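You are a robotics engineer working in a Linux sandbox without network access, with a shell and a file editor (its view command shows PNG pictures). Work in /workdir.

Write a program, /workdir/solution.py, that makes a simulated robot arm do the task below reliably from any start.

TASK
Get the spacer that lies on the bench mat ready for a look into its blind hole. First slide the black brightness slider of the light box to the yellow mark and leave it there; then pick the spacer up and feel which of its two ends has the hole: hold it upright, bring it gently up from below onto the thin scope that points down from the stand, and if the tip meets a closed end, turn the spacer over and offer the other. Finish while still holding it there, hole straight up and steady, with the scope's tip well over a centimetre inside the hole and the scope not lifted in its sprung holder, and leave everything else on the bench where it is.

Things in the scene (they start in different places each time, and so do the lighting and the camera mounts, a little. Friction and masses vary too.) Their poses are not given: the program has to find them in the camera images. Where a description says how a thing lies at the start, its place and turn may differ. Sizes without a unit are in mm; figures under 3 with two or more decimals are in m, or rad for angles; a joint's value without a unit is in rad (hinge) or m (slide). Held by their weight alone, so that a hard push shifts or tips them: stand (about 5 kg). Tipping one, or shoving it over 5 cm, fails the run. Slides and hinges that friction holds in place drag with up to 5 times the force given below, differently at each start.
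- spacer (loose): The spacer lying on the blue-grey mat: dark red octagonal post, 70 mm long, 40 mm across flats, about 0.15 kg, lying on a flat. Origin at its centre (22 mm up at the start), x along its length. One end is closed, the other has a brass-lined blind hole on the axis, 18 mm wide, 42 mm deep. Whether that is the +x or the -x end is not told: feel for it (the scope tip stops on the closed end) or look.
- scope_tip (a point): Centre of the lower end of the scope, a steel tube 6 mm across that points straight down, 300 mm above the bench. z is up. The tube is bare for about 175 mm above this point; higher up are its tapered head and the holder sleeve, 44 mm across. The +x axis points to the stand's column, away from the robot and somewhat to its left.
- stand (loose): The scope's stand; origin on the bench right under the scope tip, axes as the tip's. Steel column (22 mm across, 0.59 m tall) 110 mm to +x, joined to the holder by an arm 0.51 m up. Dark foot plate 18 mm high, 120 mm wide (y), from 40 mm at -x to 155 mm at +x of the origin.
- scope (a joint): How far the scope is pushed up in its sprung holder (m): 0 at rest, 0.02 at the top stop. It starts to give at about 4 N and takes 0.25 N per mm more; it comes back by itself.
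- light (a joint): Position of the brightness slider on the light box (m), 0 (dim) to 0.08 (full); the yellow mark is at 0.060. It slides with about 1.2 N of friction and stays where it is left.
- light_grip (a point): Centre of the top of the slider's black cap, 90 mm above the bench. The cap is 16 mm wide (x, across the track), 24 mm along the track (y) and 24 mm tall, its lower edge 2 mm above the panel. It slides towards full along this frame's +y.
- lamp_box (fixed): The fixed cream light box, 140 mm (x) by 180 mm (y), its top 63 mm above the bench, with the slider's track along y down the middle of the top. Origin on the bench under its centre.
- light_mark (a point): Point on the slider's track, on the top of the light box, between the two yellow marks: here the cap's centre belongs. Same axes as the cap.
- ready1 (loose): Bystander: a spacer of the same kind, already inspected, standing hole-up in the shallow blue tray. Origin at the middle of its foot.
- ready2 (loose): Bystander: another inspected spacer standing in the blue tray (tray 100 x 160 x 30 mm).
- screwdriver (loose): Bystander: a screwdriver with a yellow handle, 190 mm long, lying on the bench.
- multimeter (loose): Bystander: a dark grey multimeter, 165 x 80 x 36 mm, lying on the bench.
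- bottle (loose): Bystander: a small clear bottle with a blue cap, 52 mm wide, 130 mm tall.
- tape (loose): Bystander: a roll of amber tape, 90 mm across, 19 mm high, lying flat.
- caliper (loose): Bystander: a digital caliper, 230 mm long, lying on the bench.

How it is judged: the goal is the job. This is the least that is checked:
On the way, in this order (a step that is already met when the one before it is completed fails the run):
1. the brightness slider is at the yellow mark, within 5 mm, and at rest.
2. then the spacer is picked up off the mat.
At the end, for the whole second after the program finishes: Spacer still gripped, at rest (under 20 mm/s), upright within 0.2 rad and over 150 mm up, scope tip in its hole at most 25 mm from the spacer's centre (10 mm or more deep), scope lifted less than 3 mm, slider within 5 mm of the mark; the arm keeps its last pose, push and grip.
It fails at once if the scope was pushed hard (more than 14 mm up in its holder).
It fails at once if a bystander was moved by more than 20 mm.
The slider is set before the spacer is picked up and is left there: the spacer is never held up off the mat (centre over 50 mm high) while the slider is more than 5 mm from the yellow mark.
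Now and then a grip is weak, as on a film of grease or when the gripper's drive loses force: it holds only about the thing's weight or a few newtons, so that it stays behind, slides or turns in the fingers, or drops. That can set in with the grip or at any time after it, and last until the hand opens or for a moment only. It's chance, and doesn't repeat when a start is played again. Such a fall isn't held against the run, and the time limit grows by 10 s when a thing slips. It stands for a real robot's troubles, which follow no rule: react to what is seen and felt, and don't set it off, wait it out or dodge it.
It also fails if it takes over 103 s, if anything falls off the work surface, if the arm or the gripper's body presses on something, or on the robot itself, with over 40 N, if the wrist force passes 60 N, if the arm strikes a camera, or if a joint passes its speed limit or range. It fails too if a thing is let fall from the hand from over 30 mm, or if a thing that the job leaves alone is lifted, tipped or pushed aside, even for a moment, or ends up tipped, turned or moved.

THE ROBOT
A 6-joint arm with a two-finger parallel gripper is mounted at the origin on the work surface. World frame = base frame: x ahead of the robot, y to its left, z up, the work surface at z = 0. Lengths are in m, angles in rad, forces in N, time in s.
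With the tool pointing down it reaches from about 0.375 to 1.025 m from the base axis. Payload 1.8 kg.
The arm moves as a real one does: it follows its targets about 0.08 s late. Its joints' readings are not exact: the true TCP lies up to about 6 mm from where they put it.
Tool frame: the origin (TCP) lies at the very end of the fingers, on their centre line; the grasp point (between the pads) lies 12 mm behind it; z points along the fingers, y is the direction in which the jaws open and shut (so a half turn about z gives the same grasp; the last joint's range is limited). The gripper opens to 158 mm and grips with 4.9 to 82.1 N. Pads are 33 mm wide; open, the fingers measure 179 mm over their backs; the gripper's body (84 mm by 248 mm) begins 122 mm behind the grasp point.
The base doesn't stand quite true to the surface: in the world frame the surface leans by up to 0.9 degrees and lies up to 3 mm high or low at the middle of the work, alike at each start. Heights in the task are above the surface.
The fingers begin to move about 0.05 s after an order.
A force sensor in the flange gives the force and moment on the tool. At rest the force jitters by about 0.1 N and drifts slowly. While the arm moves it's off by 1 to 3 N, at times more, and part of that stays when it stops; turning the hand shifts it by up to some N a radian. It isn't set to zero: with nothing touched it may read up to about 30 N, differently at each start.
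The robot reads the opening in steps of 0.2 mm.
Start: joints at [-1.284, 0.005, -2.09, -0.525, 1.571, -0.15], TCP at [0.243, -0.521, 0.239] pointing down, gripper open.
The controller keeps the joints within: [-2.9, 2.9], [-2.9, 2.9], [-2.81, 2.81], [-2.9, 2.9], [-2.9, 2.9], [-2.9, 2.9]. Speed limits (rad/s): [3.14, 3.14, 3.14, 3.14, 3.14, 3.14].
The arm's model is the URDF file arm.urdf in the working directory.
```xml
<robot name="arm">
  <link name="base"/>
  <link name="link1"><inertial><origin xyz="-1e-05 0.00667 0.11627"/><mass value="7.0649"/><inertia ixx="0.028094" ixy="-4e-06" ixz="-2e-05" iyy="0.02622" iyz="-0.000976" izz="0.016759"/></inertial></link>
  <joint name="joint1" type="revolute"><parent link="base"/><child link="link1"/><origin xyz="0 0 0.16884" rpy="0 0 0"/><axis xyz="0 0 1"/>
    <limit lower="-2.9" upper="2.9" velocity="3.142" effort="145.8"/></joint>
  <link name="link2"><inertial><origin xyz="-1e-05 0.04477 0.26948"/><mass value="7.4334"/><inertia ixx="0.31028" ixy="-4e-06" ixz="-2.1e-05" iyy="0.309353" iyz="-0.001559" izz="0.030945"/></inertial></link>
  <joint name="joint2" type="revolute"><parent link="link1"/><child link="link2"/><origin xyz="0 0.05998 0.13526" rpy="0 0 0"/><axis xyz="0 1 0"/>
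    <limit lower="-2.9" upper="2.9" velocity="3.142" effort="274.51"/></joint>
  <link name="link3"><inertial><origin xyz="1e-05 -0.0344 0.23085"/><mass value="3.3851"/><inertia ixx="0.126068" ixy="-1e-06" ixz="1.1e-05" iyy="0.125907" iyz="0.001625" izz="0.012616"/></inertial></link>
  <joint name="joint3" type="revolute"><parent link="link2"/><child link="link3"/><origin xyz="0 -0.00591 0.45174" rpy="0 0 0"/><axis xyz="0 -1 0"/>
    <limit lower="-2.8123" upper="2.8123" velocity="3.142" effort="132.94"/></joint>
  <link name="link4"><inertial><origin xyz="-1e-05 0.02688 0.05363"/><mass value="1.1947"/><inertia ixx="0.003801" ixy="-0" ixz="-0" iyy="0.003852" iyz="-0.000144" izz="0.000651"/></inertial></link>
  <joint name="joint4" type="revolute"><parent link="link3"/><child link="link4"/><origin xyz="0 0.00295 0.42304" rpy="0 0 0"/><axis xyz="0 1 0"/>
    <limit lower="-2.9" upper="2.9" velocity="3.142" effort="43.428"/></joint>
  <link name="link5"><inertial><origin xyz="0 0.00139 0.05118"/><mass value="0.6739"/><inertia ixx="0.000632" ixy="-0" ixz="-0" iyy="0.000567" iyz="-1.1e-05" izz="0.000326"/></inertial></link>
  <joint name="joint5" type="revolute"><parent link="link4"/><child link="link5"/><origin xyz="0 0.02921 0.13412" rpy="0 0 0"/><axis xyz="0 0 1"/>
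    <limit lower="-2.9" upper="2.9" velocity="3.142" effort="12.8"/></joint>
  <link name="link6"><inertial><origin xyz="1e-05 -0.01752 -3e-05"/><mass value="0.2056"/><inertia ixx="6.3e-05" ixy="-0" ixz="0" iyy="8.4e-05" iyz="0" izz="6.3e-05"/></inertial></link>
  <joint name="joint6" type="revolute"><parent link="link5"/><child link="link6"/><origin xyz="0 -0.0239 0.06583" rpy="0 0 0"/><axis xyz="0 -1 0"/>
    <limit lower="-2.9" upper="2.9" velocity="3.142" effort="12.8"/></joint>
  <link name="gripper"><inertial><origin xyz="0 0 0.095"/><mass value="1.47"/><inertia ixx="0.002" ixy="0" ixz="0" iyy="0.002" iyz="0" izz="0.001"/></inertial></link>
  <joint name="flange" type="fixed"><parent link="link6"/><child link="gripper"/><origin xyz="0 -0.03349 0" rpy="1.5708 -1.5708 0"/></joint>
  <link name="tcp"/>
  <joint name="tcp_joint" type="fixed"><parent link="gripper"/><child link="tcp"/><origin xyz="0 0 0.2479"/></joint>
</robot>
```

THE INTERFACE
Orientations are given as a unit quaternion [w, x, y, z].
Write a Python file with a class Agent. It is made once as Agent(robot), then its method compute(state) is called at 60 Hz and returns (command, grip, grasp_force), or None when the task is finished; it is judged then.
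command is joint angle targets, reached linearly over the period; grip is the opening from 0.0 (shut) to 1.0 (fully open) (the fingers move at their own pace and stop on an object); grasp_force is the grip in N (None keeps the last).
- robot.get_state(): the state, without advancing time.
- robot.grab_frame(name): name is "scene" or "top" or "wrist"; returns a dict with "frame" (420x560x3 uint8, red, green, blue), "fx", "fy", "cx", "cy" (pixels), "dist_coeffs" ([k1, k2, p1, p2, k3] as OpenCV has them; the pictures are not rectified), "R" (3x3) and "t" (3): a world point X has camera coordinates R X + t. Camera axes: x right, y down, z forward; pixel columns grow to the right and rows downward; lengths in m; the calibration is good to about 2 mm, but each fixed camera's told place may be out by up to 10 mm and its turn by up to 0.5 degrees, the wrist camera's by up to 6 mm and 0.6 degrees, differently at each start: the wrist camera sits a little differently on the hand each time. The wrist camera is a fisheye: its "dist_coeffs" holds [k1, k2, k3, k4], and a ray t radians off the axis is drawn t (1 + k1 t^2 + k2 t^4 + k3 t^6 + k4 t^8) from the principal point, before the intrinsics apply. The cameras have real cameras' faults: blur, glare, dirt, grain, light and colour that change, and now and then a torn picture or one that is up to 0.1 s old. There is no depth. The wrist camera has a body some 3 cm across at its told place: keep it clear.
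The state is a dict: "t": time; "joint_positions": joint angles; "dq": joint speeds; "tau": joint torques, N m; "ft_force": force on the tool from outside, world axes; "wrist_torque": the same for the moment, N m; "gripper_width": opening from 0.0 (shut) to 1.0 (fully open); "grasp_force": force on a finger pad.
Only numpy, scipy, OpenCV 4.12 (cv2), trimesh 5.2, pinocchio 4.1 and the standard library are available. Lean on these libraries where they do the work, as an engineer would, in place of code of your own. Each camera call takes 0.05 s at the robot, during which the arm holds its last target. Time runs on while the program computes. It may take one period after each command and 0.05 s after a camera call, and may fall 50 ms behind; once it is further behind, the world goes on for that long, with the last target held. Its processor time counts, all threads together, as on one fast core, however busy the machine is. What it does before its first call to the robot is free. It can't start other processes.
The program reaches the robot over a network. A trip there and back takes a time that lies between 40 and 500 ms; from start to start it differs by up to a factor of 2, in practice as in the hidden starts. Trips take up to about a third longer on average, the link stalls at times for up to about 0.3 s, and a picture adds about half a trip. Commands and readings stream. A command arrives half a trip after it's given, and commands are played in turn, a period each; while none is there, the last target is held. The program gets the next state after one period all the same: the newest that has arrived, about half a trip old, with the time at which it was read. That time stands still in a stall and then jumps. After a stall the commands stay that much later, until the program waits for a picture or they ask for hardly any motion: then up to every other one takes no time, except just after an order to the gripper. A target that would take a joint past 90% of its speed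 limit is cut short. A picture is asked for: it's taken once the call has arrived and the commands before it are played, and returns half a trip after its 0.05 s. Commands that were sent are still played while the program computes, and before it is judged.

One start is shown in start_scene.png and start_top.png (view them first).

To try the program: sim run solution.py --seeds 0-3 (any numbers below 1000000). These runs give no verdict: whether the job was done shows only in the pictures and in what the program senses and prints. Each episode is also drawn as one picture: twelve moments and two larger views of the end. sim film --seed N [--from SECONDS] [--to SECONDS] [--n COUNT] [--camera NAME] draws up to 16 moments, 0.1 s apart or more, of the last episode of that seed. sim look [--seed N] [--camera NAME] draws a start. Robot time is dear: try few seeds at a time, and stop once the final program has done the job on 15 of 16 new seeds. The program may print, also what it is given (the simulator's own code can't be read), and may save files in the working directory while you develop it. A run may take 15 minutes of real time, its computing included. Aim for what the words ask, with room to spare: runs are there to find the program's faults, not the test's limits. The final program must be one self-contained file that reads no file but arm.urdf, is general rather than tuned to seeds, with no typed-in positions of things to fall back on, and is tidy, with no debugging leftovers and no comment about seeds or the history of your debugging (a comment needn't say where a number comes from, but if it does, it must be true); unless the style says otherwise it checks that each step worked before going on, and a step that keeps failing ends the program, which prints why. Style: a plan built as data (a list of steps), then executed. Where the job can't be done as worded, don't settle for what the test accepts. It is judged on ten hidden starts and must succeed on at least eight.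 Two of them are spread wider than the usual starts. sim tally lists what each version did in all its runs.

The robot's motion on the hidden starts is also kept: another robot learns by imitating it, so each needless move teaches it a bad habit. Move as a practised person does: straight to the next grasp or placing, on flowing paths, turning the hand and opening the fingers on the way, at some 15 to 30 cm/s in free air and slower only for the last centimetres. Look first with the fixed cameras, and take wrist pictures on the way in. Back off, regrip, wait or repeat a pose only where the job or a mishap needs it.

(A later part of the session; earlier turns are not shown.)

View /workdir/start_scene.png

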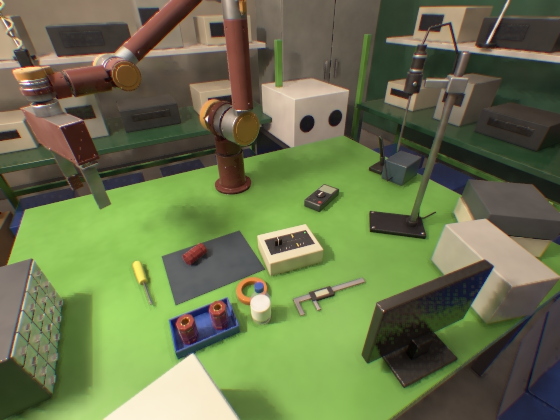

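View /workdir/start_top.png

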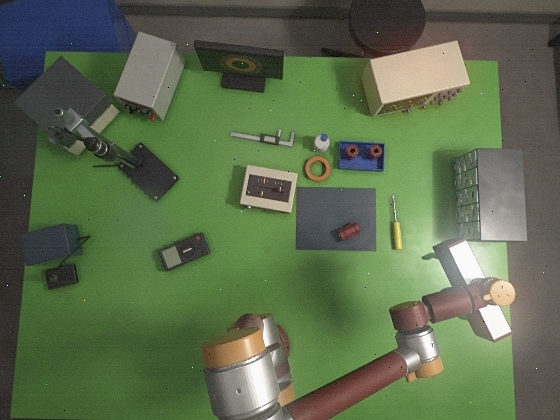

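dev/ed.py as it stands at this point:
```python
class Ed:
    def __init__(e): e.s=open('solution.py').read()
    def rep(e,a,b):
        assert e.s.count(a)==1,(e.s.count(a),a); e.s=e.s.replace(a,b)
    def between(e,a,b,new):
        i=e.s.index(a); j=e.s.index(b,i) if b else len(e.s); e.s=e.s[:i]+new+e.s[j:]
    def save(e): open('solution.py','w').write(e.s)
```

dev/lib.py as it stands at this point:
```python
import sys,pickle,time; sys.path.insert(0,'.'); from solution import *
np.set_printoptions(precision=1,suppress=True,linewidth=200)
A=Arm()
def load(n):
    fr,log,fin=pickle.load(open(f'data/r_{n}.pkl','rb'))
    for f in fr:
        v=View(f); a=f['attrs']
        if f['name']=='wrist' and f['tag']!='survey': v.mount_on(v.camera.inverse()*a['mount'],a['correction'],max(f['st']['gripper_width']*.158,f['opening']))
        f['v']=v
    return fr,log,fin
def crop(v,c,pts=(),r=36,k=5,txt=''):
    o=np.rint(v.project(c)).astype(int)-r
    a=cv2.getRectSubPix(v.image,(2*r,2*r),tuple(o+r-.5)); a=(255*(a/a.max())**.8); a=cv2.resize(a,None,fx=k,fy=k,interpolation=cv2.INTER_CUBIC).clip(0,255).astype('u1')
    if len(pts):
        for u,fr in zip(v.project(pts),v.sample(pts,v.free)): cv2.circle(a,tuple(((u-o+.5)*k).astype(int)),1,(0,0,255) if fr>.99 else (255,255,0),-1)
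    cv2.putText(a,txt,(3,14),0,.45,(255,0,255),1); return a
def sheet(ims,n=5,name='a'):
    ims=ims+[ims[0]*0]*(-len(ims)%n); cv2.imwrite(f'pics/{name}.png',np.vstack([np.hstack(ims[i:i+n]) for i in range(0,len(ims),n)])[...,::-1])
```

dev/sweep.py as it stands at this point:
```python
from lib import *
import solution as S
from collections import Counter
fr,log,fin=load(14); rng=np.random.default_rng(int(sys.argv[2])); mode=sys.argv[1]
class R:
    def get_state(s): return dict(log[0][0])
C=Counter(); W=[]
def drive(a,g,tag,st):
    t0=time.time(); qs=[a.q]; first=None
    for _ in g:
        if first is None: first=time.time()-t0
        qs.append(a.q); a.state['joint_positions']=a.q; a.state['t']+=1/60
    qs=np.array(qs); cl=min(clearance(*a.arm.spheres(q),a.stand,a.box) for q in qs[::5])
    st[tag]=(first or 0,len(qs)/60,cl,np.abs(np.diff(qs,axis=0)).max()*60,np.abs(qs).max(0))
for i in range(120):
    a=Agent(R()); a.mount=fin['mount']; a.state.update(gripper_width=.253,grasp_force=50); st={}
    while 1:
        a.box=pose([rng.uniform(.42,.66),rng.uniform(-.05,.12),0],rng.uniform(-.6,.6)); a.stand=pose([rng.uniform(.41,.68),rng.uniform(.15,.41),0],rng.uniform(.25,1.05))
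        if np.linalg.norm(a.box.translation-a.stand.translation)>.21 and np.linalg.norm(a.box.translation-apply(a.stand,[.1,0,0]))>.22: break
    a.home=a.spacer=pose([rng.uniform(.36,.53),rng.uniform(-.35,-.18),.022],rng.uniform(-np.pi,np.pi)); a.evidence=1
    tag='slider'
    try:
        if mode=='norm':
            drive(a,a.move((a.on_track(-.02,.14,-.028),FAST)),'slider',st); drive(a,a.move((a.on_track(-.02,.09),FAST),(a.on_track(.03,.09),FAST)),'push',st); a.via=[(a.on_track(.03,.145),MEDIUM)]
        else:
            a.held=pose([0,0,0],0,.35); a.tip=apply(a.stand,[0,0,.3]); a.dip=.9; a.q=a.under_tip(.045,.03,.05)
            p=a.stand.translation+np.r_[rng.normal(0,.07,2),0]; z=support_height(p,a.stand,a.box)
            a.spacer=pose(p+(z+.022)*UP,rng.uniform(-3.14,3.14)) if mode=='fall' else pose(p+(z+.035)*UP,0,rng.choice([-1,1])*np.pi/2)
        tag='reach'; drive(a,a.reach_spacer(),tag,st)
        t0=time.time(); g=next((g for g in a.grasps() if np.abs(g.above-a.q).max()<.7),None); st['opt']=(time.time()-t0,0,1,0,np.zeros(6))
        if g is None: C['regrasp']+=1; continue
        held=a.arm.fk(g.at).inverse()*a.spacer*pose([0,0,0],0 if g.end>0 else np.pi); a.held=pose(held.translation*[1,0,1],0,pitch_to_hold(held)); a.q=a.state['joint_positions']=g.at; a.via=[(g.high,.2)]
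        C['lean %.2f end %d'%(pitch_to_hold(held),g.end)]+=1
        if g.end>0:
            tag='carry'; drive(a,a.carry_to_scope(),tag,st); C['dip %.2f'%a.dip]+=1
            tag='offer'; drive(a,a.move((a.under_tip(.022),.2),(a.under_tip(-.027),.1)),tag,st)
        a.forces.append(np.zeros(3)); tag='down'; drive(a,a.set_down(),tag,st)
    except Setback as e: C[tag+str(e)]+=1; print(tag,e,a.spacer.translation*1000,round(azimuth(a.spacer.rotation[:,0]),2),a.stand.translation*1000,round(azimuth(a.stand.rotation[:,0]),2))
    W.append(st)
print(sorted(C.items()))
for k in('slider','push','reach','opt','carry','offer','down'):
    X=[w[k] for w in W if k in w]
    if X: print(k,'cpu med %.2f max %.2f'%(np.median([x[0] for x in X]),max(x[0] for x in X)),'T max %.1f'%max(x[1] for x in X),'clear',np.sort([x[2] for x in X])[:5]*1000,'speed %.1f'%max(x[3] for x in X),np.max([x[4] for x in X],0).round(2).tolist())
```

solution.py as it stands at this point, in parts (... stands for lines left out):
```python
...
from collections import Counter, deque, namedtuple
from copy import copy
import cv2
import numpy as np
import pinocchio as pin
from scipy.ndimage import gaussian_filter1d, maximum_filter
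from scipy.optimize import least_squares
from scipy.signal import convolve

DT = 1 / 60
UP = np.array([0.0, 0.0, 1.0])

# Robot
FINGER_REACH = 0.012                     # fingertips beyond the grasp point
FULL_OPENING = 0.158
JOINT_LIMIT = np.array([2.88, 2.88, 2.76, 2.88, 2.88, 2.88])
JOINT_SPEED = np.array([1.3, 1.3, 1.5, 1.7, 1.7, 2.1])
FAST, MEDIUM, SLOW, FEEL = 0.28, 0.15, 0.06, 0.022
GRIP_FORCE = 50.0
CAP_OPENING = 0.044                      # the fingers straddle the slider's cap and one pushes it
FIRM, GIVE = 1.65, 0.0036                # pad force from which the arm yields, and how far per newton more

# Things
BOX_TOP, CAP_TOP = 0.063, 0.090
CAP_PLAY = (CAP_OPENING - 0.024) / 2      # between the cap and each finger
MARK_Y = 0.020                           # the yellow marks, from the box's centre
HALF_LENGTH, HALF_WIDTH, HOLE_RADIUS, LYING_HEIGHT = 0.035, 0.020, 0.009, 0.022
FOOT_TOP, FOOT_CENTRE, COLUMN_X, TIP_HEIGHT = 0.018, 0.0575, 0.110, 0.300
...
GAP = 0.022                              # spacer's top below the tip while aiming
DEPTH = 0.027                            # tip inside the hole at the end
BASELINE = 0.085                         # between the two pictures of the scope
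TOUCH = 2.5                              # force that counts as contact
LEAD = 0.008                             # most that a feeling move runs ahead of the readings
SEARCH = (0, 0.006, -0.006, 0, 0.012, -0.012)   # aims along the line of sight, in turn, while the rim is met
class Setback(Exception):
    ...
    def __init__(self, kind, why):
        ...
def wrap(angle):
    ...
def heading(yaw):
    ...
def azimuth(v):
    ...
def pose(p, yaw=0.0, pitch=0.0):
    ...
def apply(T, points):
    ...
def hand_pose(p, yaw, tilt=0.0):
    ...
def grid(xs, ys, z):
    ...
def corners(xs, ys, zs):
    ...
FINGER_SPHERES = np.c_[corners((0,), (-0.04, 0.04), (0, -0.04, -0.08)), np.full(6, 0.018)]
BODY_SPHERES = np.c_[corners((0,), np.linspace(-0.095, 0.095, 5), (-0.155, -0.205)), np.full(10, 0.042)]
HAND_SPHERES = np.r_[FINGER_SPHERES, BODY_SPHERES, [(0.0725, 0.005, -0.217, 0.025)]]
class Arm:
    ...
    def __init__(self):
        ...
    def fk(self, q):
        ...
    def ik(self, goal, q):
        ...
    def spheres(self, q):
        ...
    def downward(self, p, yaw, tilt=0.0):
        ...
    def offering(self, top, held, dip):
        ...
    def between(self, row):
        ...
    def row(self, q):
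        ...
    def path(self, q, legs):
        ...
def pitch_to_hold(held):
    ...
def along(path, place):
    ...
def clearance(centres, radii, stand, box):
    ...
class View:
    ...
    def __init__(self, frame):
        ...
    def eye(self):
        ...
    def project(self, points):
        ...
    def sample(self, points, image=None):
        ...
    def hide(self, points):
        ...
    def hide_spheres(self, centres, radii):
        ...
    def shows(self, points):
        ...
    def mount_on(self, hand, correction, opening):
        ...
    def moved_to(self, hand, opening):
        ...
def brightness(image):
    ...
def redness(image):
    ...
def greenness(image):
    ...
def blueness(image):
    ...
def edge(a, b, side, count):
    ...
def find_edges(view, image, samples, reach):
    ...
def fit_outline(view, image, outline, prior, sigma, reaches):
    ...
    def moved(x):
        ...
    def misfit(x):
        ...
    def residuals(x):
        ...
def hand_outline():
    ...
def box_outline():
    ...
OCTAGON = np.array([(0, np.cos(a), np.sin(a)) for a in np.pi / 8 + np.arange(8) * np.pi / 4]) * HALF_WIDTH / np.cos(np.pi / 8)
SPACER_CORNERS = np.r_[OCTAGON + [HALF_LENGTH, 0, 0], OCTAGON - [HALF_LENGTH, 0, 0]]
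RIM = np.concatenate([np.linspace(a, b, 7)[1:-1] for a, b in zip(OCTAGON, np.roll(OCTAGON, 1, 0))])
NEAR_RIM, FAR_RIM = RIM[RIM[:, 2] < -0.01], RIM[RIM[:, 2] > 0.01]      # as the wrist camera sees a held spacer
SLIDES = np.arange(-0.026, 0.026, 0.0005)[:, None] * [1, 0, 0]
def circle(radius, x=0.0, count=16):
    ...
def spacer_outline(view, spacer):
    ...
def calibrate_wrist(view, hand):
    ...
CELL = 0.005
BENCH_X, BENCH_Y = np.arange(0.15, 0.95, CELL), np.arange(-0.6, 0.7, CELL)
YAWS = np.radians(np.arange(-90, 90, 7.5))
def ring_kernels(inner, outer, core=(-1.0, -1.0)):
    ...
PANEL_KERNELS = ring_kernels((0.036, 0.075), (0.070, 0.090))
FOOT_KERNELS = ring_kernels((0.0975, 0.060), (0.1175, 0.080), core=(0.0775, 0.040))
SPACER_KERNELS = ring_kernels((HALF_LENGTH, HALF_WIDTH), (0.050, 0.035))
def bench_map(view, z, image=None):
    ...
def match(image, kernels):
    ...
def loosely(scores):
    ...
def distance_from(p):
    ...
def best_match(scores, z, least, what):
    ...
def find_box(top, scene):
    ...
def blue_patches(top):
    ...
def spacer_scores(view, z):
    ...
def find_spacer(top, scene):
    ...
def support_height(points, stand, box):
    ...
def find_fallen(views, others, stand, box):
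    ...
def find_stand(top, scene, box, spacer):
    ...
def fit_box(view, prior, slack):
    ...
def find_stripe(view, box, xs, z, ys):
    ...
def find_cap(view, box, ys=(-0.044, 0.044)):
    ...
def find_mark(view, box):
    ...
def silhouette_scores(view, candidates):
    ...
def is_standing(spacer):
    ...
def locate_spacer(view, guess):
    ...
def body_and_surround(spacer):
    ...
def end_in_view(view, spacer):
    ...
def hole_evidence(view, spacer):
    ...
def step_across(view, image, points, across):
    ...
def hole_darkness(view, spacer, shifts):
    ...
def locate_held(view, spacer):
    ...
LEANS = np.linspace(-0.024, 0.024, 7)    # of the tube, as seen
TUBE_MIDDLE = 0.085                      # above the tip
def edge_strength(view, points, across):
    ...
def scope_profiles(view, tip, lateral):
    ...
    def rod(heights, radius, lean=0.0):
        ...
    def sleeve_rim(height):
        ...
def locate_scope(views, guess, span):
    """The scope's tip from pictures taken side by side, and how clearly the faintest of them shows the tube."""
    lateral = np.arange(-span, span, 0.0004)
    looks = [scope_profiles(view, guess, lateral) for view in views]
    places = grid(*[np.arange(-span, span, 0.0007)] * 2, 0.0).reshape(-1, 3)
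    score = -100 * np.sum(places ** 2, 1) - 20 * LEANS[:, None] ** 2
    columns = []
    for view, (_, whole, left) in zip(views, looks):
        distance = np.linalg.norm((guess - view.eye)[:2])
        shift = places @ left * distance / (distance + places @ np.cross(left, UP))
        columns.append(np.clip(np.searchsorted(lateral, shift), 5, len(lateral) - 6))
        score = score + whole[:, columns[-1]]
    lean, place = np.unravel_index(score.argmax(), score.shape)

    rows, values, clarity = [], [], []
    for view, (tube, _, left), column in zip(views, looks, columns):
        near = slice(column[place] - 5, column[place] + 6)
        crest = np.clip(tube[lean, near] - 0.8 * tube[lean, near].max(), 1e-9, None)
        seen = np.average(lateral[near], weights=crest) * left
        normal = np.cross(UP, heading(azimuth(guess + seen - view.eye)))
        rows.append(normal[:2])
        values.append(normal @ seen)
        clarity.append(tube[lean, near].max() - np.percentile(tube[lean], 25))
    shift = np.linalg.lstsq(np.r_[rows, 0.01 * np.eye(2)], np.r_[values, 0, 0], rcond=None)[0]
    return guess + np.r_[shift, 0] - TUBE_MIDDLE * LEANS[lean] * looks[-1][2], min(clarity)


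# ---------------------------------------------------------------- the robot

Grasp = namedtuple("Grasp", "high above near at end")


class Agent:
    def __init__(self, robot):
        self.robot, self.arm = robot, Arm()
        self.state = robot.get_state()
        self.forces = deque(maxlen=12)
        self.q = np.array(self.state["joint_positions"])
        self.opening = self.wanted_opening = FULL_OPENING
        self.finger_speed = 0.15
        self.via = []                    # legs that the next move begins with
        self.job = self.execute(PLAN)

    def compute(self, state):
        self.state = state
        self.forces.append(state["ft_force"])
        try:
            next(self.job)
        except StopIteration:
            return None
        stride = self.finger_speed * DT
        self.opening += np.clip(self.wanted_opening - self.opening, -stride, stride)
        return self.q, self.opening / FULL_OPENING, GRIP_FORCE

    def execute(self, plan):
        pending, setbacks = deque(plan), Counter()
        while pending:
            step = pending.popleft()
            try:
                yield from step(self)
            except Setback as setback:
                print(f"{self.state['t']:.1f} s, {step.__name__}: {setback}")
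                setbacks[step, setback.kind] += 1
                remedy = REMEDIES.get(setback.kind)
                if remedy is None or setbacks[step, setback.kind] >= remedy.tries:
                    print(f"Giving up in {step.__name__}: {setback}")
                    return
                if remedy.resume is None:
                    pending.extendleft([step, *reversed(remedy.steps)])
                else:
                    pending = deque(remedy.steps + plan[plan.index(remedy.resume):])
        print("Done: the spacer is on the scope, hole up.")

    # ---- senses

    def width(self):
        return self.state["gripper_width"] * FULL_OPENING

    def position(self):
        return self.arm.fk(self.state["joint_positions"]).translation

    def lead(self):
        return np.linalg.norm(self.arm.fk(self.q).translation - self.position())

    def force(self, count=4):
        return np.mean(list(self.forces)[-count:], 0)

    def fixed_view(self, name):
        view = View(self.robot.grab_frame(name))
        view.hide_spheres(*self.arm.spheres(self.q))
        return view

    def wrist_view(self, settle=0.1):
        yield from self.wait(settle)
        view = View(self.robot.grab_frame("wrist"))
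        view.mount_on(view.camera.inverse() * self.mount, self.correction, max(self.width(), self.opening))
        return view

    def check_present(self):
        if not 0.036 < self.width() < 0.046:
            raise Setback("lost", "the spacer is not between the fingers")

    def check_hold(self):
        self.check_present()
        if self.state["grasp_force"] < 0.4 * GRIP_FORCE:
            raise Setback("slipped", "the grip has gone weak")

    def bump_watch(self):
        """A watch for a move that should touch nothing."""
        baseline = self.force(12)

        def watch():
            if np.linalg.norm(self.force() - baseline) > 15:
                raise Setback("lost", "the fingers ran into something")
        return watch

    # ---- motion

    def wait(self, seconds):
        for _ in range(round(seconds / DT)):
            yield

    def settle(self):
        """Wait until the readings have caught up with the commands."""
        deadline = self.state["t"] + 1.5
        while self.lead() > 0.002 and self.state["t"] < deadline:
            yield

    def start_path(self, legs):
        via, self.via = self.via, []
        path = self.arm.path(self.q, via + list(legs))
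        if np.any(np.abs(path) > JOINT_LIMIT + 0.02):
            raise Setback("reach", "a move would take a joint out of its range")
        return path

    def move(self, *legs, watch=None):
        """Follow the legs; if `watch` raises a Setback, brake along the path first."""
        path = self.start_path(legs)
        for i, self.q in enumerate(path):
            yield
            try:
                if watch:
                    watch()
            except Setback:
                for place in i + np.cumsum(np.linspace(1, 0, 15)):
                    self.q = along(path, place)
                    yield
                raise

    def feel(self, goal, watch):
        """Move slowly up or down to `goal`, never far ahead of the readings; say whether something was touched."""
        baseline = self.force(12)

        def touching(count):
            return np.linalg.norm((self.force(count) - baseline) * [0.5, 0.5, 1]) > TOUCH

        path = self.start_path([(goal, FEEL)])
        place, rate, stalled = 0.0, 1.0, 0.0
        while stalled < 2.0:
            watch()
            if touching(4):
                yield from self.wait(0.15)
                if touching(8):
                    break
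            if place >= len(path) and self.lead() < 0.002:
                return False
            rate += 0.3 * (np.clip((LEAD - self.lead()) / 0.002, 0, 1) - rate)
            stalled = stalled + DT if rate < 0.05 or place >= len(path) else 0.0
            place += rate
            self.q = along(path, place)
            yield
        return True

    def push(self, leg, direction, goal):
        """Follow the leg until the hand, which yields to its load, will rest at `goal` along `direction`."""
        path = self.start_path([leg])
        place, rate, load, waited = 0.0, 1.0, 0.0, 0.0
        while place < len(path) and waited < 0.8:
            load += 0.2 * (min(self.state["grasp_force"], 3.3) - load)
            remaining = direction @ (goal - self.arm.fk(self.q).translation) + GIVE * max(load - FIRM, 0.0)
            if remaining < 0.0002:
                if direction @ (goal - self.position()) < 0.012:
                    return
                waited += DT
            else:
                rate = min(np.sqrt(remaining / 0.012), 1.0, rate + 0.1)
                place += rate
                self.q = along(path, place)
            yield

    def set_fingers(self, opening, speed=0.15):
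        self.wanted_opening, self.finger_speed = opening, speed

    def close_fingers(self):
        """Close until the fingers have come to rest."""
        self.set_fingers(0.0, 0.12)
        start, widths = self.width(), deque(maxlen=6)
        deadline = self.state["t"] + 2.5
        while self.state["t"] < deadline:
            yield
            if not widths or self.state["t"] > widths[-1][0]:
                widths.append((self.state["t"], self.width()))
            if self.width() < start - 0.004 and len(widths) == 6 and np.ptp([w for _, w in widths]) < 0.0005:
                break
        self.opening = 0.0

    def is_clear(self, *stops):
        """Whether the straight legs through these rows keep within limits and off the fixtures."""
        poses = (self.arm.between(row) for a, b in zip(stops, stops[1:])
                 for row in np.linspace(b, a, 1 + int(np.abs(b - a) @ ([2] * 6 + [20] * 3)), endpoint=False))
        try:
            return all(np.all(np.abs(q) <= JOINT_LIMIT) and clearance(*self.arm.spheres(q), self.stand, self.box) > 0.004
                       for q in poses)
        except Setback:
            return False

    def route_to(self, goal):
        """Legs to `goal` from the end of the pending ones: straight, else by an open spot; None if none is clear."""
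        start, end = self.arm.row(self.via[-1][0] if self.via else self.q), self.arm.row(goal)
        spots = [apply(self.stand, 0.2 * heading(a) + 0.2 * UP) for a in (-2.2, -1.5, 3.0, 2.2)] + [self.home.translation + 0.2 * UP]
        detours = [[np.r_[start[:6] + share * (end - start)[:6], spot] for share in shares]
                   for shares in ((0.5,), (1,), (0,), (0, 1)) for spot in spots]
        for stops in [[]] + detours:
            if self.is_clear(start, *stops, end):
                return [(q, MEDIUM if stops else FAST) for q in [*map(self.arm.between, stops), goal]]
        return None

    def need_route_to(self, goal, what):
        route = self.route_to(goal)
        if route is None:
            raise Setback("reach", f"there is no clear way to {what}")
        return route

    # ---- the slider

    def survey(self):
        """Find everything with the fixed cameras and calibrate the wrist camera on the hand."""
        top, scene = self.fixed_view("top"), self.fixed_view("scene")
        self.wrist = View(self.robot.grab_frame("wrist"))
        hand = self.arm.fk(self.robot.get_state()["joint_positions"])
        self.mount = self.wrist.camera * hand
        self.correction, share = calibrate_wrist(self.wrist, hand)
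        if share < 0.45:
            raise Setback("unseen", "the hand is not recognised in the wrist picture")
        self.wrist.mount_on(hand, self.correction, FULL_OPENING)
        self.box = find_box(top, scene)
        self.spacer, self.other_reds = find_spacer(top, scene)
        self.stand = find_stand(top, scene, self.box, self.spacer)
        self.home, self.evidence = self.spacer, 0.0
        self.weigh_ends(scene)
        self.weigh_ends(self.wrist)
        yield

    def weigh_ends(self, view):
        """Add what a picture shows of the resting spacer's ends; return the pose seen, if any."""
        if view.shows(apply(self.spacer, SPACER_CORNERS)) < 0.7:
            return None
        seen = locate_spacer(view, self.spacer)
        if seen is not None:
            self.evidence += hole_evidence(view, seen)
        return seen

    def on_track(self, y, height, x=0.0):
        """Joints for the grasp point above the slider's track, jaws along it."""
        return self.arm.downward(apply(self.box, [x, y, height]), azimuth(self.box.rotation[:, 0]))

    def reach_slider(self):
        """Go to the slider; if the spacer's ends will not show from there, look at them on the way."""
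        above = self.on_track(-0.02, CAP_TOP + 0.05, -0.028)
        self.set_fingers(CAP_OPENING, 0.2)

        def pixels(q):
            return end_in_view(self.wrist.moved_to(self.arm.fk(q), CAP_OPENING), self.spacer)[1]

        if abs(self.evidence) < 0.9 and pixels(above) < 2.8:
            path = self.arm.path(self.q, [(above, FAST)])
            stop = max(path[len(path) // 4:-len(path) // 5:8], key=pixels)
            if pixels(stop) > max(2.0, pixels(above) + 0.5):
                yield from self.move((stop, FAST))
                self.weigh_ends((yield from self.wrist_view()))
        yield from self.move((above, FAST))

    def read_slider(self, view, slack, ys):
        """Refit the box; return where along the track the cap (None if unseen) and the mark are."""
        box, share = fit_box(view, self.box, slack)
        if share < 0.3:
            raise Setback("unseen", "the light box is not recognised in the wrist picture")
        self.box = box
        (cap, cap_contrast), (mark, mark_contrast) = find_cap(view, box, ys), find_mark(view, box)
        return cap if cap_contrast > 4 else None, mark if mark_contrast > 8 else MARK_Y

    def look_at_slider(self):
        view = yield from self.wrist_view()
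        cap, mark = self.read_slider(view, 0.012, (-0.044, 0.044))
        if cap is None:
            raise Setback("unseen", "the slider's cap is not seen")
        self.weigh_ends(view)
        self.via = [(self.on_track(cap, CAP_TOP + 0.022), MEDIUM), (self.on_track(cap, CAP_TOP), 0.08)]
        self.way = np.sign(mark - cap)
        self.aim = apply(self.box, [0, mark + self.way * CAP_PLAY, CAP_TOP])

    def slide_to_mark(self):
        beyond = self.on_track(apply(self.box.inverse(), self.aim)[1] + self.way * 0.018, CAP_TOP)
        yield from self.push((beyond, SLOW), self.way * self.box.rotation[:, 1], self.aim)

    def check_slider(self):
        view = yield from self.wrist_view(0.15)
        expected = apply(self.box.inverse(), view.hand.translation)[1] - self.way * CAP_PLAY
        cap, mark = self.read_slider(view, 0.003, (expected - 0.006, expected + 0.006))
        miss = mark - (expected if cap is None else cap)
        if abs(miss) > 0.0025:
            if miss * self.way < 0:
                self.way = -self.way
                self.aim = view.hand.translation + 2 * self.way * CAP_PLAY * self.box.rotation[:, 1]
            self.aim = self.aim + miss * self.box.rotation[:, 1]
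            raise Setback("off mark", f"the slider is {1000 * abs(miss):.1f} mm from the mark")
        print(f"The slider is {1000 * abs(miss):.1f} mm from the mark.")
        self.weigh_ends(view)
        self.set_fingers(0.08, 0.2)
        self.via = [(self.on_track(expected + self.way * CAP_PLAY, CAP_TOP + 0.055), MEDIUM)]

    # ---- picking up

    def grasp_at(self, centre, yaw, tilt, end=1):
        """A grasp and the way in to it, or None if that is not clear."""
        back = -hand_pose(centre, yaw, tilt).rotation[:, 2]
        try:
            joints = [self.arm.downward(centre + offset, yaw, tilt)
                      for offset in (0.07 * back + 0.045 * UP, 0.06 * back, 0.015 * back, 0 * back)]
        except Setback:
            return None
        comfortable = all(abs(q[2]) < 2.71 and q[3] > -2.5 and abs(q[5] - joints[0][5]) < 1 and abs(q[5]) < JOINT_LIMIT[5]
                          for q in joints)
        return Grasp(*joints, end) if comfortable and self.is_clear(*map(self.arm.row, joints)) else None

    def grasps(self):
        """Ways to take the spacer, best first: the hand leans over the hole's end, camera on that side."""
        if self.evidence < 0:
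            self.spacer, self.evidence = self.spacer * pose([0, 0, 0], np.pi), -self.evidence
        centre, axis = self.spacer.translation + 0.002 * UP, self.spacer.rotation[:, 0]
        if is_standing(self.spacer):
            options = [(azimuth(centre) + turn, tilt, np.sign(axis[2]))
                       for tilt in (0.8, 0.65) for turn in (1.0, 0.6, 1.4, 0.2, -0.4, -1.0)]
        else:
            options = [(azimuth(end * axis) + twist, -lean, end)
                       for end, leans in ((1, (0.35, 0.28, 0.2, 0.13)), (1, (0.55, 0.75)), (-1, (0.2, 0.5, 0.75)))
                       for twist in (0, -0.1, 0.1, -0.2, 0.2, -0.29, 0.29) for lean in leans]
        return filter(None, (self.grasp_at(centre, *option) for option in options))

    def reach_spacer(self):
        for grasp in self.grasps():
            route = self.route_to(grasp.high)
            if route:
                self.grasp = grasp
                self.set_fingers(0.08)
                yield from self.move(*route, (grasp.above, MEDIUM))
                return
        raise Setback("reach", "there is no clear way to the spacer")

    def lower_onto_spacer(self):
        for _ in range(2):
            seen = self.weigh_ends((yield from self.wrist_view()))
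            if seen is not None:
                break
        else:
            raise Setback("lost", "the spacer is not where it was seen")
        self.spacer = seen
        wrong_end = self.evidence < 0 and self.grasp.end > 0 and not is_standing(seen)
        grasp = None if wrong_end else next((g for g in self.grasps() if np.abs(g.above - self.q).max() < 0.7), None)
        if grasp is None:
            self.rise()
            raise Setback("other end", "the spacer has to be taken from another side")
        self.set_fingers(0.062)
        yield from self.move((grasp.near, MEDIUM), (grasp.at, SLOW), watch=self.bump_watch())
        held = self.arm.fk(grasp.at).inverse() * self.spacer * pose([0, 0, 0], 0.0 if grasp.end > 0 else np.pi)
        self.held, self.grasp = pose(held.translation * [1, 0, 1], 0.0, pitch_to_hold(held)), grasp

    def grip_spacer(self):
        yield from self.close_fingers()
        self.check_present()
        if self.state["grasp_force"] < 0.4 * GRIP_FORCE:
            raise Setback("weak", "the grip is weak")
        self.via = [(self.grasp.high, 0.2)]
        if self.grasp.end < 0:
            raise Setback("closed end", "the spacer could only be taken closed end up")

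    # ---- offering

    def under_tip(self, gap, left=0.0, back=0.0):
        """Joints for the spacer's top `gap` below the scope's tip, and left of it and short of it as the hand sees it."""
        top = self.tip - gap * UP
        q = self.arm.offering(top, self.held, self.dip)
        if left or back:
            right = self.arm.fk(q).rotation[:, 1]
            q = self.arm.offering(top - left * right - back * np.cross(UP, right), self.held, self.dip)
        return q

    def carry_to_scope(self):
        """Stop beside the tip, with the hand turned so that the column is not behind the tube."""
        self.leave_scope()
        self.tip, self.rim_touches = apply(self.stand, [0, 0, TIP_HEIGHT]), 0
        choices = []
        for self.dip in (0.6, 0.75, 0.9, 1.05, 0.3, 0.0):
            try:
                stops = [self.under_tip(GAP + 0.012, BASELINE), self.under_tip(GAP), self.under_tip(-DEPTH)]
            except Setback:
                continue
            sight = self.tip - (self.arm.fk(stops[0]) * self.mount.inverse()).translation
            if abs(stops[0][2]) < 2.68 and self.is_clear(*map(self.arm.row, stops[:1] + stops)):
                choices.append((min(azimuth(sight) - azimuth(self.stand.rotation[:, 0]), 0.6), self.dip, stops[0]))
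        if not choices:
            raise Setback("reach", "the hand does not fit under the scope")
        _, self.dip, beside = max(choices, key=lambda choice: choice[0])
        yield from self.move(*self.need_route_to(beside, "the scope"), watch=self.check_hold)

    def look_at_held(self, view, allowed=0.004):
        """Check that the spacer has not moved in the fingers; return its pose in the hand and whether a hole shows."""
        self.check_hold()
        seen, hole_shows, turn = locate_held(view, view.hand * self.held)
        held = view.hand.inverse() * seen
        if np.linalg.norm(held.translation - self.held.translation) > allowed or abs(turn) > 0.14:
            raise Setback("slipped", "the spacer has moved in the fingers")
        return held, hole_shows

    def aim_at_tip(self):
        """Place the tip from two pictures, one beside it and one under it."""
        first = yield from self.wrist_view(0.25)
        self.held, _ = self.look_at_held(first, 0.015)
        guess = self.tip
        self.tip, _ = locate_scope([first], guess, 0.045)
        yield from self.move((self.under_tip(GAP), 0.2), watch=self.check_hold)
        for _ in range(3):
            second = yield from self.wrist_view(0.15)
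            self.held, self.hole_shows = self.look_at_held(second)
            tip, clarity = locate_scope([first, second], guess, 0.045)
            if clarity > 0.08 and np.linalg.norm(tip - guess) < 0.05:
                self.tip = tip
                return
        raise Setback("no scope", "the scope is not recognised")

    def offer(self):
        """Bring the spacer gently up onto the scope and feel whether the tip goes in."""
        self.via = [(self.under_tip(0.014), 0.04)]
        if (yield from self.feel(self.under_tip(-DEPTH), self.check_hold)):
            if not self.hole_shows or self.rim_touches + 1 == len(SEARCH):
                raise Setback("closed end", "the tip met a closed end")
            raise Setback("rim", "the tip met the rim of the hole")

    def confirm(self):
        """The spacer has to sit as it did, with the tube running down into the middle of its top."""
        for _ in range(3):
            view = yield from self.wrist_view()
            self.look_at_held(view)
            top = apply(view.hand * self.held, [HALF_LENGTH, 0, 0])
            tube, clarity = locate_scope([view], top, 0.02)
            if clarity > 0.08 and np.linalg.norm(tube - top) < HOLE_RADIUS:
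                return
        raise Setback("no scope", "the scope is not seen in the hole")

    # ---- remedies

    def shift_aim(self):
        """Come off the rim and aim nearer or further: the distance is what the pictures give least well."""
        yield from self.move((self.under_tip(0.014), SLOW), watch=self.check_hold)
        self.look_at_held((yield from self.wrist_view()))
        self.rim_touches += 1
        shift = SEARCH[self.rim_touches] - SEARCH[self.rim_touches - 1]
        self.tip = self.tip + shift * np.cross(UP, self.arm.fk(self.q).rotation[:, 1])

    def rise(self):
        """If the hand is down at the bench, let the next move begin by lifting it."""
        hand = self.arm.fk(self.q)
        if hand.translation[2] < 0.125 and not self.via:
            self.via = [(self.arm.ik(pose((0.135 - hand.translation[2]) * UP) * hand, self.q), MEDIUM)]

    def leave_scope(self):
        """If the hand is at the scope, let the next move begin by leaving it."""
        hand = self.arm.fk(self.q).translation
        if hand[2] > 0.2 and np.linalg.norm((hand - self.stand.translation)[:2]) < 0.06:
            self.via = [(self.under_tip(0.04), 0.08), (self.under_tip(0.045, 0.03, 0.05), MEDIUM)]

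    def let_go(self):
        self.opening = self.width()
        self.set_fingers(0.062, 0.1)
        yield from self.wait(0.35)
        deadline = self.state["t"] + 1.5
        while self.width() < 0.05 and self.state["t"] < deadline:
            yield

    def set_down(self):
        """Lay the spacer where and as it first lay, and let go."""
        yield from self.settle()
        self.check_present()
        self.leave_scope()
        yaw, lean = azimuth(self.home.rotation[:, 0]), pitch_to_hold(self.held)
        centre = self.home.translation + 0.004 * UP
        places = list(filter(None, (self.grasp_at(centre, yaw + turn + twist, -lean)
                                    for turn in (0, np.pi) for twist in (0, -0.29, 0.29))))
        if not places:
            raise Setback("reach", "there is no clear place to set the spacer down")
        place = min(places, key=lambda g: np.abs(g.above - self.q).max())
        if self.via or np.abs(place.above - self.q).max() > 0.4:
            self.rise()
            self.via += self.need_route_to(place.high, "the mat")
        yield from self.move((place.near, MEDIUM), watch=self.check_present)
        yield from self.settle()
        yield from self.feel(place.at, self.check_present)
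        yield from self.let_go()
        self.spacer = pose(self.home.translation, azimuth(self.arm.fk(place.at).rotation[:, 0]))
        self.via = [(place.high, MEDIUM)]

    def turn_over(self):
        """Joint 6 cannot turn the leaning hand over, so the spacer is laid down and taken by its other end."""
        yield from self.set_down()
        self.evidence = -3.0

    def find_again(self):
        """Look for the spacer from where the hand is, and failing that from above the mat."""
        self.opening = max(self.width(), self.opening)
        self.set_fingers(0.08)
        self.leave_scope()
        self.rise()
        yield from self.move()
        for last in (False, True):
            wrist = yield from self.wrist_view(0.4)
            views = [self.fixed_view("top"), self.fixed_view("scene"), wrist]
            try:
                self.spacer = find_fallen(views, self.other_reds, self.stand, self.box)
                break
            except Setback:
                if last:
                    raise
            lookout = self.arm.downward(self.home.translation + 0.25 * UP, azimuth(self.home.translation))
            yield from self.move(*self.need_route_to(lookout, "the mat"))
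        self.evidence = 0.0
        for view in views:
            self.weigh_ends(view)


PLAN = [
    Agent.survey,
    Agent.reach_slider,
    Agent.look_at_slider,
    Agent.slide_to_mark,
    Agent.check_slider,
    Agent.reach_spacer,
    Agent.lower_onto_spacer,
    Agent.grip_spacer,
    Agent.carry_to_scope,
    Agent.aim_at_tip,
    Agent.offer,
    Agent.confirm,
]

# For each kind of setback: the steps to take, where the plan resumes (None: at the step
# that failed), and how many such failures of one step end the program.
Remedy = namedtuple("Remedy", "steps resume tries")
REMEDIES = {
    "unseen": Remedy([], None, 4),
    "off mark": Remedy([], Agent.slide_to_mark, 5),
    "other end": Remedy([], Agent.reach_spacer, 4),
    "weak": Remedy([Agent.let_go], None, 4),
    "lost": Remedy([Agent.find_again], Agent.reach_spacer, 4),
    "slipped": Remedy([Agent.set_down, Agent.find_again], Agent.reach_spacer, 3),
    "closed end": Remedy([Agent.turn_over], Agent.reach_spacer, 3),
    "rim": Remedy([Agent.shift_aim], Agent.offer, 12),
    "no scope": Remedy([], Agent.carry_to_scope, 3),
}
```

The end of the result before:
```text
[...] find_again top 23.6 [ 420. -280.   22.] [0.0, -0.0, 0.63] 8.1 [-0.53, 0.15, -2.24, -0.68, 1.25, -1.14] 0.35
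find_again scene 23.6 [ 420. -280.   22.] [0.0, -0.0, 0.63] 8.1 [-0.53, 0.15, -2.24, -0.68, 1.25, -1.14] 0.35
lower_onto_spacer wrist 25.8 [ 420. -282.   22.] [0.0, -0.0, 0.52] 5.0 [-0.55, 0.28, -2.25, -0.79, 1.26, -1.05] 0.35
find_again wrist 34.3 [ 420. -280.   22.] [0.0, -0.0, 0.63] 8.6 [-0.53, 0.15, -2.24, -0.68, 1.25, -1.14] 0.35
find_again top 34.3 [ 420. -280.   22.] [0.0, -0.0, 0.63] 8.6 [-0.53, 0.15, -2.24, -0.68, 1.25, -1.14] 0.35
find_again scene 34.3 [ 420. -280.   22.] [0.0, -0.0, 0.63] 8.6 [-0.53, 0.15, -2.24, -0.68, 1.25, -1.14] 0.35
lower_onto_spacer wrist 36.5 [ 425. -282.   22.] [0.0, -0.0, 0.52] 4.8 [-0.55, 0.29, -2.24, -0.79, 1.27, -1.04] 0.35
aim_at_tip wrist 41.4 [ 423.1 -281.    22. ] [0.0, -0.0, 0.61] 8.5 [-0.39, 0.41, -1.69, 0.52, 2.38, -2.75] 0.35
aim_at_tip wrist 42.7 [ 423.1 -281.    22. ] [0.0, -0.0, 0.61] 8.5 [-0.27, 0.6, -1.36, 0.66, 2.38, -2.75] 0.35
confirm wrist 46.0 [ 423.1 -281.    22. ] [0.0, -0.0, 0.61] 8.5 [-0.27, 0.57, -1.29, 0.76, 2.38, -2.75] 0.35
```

```bash
cd /workdir; cat > dev/p12.py <<'E'
from ed import Ed
e=Ed()
e.between("    def check_present","    def bump_watch",'''    def check_present(self):
        if self.width() < 0.02:
            raise Setback("lost", "the spacer is not between the fingers")

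    def check_hold(self):
        """Over the mat any faltering of the grip counts; higher up the pictures show whether a flicker did harm."""
        self.check_present()
        if self.state["t"] - self.firm_at > (0.0 if self.position()[2] < 0.15 else 0.15):
            raise Setback("slipped", "the grip has gone weak")
        if not 0.037 < self.width() < 0.046:
            raise Setback("slipped", "the spacer is no longer held by its flats")

''')
e.rep("        self.forces.append(state[\"ft_force\"])\n","        self.forces.append(state[\"ft_force\"])\n        if state[\"grasp_force\"] > 0.4 * GRIP_FORCE:\n            self.firm_at = state[\"t\"]\n")
e.rep("        self.forces = deque(maxlen=12)\n","        self.forces = deque(maxlen=12)\n        self.firm_at = -np.inf           # when the pads last pressed firmly\n")
e.rep('''        self.check_present()
        if self.state["grasp_force"] < 0.4 * GRIP_FORCE:
            raise Setback("weak"''','''        if not 0.037 < self.width() < 0.046:
            raise Setback("lost", "the fingers have not closed on the spacer's flats")
        if self.firm_at < self.state["t"]:
            raise Setback("weak"''')
e.rep("abs(turn) > 0.14","abs(turn) > 0.12")
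e.rep("JOINT_LIMIT = np.array([2.88, 2.88, 2.76,","JOINT_LIMIT = np.array([2.88, 2.88, 2.775,")
e.rep("all(abs(q[2]) < 2.71 and q[3] > -2.5","all(abs(q[2]) < (2.71 if abs(tilt) > 0.15 else 2.765) and q[3] > -2.5")
e.rep("        self.spacer = seen\n        wrong_end","        self.spacer = seen\n        if not is_standing(seen) and np.linalg.norm(seen.translation - self.home.translation) < 0.03:\n            self.home = seen\n        wrong_end")
e.between("    def set_down","    def find_again",'''    def set_down(self, turns=(0, np.pi)):
        """Lay the spacer where it first lay, turned by one of `turns`, and let go."""
        yield from self.settle()
        self.check_present()
        self.leave_scope()
        centre, yaw = self.home.translation + 0.004 * UP, azimuth(self.home.rotation[:, 0])
        places = [next(filter(None, (self.grasp_at(centre, yaw + turn + twist, -pitch_to_hold(self.held))
                                     for twist in TWISTS)), None) for turn in turns]
        if not any(places):
            raise Setback("reach", "there is no clear place to set the spacer down")
        self.grasp = place = min(filter(None, places), key=lambda g: np.abs(g.above - self.q).max())
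        if self.via or np.abs(place.above - self.q).max() > 0.4:
            self.rise()
            self.via += self.need_route_to(place.high, "the mat")
        yield from self.move((place.near, MEDIUM), watch=self.check_present)
        yield from self.settle()
        yield from self.feel(place.at, self.check_present)
        yield from self.let_go()
        self.spacer = pose(self.home.translation, azimuth(self.arm.fk(place.at).rotation[:, 0]))

    def back_off(self):
        self.set_fingers(0.08)
        self.evidence = 1.0
        yield from self.move((self.grasp.above, MEDIUM))

    def turn_over(self):
        """Joint 6 cannot turn the leaning hand over, so the spacer is laid down and taken by its other end."""
        centre, yaw = self.home.translation + 0.002 * UP, azimuth(self.home.rotation[:, 0])

        def other_end_in_reach(turn):
            return any(self.grasp_at(centre, yaw + turn + np.pi + twist, -0.13) for twist in TWISTS)

        try:
            yield from self.set_down(list(filter(other_end_in_reach, (0, np.pi))))
        except Setback as setback:
            if setback.kind != "reach":
                raise
            yield from self.set_down((np.pi / 2, -np.pi / 2))
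        self.via, self.evidence = [(self.grasp.high, MEDIUM)], -3.0

''')
e.rep("for twist in (0, -0.1, 0.1, -0.2, 0.2, -0.29, 0.29) for lean","for twist in TWISTS for lean")
e.rep("CAP_OPENING = 0.044 ","TWISTS = (0, -0.1, 0.1, -0.2, 0.2, -0.29, 0.29)  # jaws askew to the spacer, where joint 6 runs out of range\nCAP_OPENING = 0.044 ")
e.rep('Remedy([Agent.set_down, Agent.find_again], Agent.reach_spacer, 3)','Remedy([Agent.set_down, Agent.back_off], Agent.lower_onto_spacer, 4)')
e.save()
E
python3 dev/p12.py; sed -i "s/a.state.update(gripper_width=.253,grasp_force=50)/a.state.update(gripper_width=.253,grasp_force=50); a.firm_at=1e9/; s/drive(a,a.set_down(),tag,st)/drive(a,a.turn_over(),tag,st); tag='again'; drive(a,a.reach_spacer(),tag,st); C['again end %d'%a.grasp.end]+=1/; s/rng.uniform(.36,.53),rng.uniform(-.35,-.18)/rng.uniform(.36,.53),rng.uniform(-.35,-.14)/" dev/sweep.py
for i in 2 3 4; do timeout 900 python3 dev/sweep.py norm $i > /tmp/n$i.txt 2>&1 & done; timeout 900 python3 dev/sweep.py stand 1 > /tmp/n1.txt 2>&1; wait; grep -hvE "^(push|opt|offer)" /tmp/n[1234].txt | cut -c1-330
python3 - <<'E'
import sys; sys.path.insert(0,'dev')
from lib import *
fr=load(24)[0]; ims=[]
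for v,z in((fr[0]['v'],0.),(fr[0]['v'],.3),(fr[1]['v'],.3)):
    im=v.sample(grid(np.arange(1.1,.6,-.001),np.arange(.4,-.2,-.001),z)).clip(0,255).astype('u1'); im[::100]=255; ims.append(im)
sheet(ims,3)
E
```

View /workdir/pics/a.png

```text
reach there is no clear way to the spacer [541.8 397.   53. ] 0.0 [445.5 336.2   0. ] 0.7
reach there is no clear way to the spacer [618.9 462.9  53. ] 0.0 [496.2 374.2   0. ] 0.58
reach there is no clear way to the spacer [744.2 425.8  35. ] 0.0 [648.9 294.2   0. ] 0.84
reach there is no clear way to the spacer [493.2 500.1  53. ] 0.0 [447.3 392.2   0. ] 0.88
reach there is no clear way to the spacer [649.7 416.3  53. ] 0.0 [578.4 300.9   0. ] 0.8
[('again end 1', 115), ('dip 0.30', 7), ('dip 0.60', 47), ('dip 0.75', 2), ('lean 0.77 end -1', 59), ('lean 0.77 end 1', 56), ('reachthere is no clear way to the spacer', 5)]
reach cpu med 0.01 max 0.11 T max 8.3 clear [-1.4  2.5  2.9  3.8 10.8] speed 2.3 [1.01, 0.95, 2.69, 2.44, 2.56, 2.56]
carry cpu med 0.02 max 0.04 T max 4.3 clear [3.7 5.4 6.  6.7 7.5] speed 2.2 [0.8, 1.07, 2.7, 2.43, 2.37, 2.82]
down cpu med 0.03 max 0.04 T max 8.9 clear [4.6 5.2 5.2 5.2 5.2] speed 2.8 [1.07, 1.06, 2.76, 2.5, 2.37, 2.82]
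[('again end 1', 120), ('dip 0.60', 70), ('dip 0.75', 8), ('dip 0.90', 20), ('dip 1.05', 21), ('lean 0.13 end 1', 3), ('lean 0.20 end -1', 1), ('lean 0.20 end 1', 3), ('lean 0.28 end 1', 4), ('lean 0.35 end 1', 109)]
slider cpu med 0.01 max 0.01 T max 3.1 clear [ 93.8  95.   99.7  99.9 111.5] speed 0.8 [1.28, 0.47, 2.66, 0.87, 1.57, 0.92]
reach cpu med 0.01 max 0.04 T max 3.2 clear [43.3 43.7 48.  58.8 65.2] speed 2.2 [1.12, 0.5, 2.75, 1.89, 1.92, 2.86]
carry cpu med 0.03 max 0.04 T max 3.7 clear [37.6 37.6 37.6 37.6 37.6] speed 2.4 [1.11, 0.71, 2.76, 2.08, 2.82, 2.87]
down cpu med 0.03 max 0.03 T max 7.8 clear [19.8 19.8 19.8 19.8 19.8] speed 2.5 [0.86, 0.93, 2.71, 2.07, 2.82, 2.87]
[('again end 1', 120), ('dip 0.60', 56), ('dip 0.75', 12), ('dip 0.90', 19), ('dip 1.05', 32), ('lean 0.13 end 1', 5), ('lean 0.20 end -1', 1), ('lean 0.20 end 1', 3), ('lean 0.28 end 1', 2), ('lean 0.35 end 1', 109)]
slider cpu med 0.01 max 0.01 T max 3.1 clear [ 91.4  96.5  97.2 103.8 105.5] speed 0.7 [1.28, 0.38, 2.63, 0.87, 1.57, 0.93]
reach cpu med 0.01 max 0.03 T max 3.0 clear [42.4 44.5 49.3 59.6 59.7] speed 2.2 [1.07, 0.5, 2.74, 1.89, 1.92, 2.87]
carry cpu med 0.03 max 0.04 T max 3.7 clear [37.6 37.6 37.6 37.6 37.7] speed 2.4 [1.07, 0.7, 2.76, 2.07, 2.82, 2.88]
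down cpu med 0.03 max 0.03 T max 7.9 clear [19.8 19.8 19.8 19.8 19.8] speed 2.5 [0.81, 0.86, 2.76, 2.01, 2.82, 2.88]
[('again end 1', 120), ('dip 0.60', 68), ('dip 0.75', 11), ('dip 0.90', 16), ('dip 1.05', 25), ('lean 0.13 end 1', 5), ('lean 0.20 end 1', 6), ('lean 0.28 end 1', 3), ('lean 0.35 end 1', 106)]
slider cpu med 0.01 max 0.01 T max 3.0 clear [90.7 94.5 95.6 96.7 97.4] speed 0.8 [1.28, 0.45, 2.65, 0.87, 1.57, 0.88]
reach cpu med 0.01 max 0.03 T max 3.1 clear [41.2 43.5 50.8 54.8 67.5] speed 2.2 [1.09, 0.54, 2.76, 1.88, 1.92, 2.86]
carry cpu med 0.04 max 0.04 T max 3.7 clear [37.6 37.6 37.6 37.6 37.8] speed 2.3 [1.09, 0.69, 2.76, 2.07, 2.82, 2.87]
down cpu med 0.03 max 0.03 T max 7.9 clear [19.8 19.8 19.8 19.8 19.8] speed 2.3 [0.89, 0.83, 2.76, 2.02, 2.82, 2.87]
```

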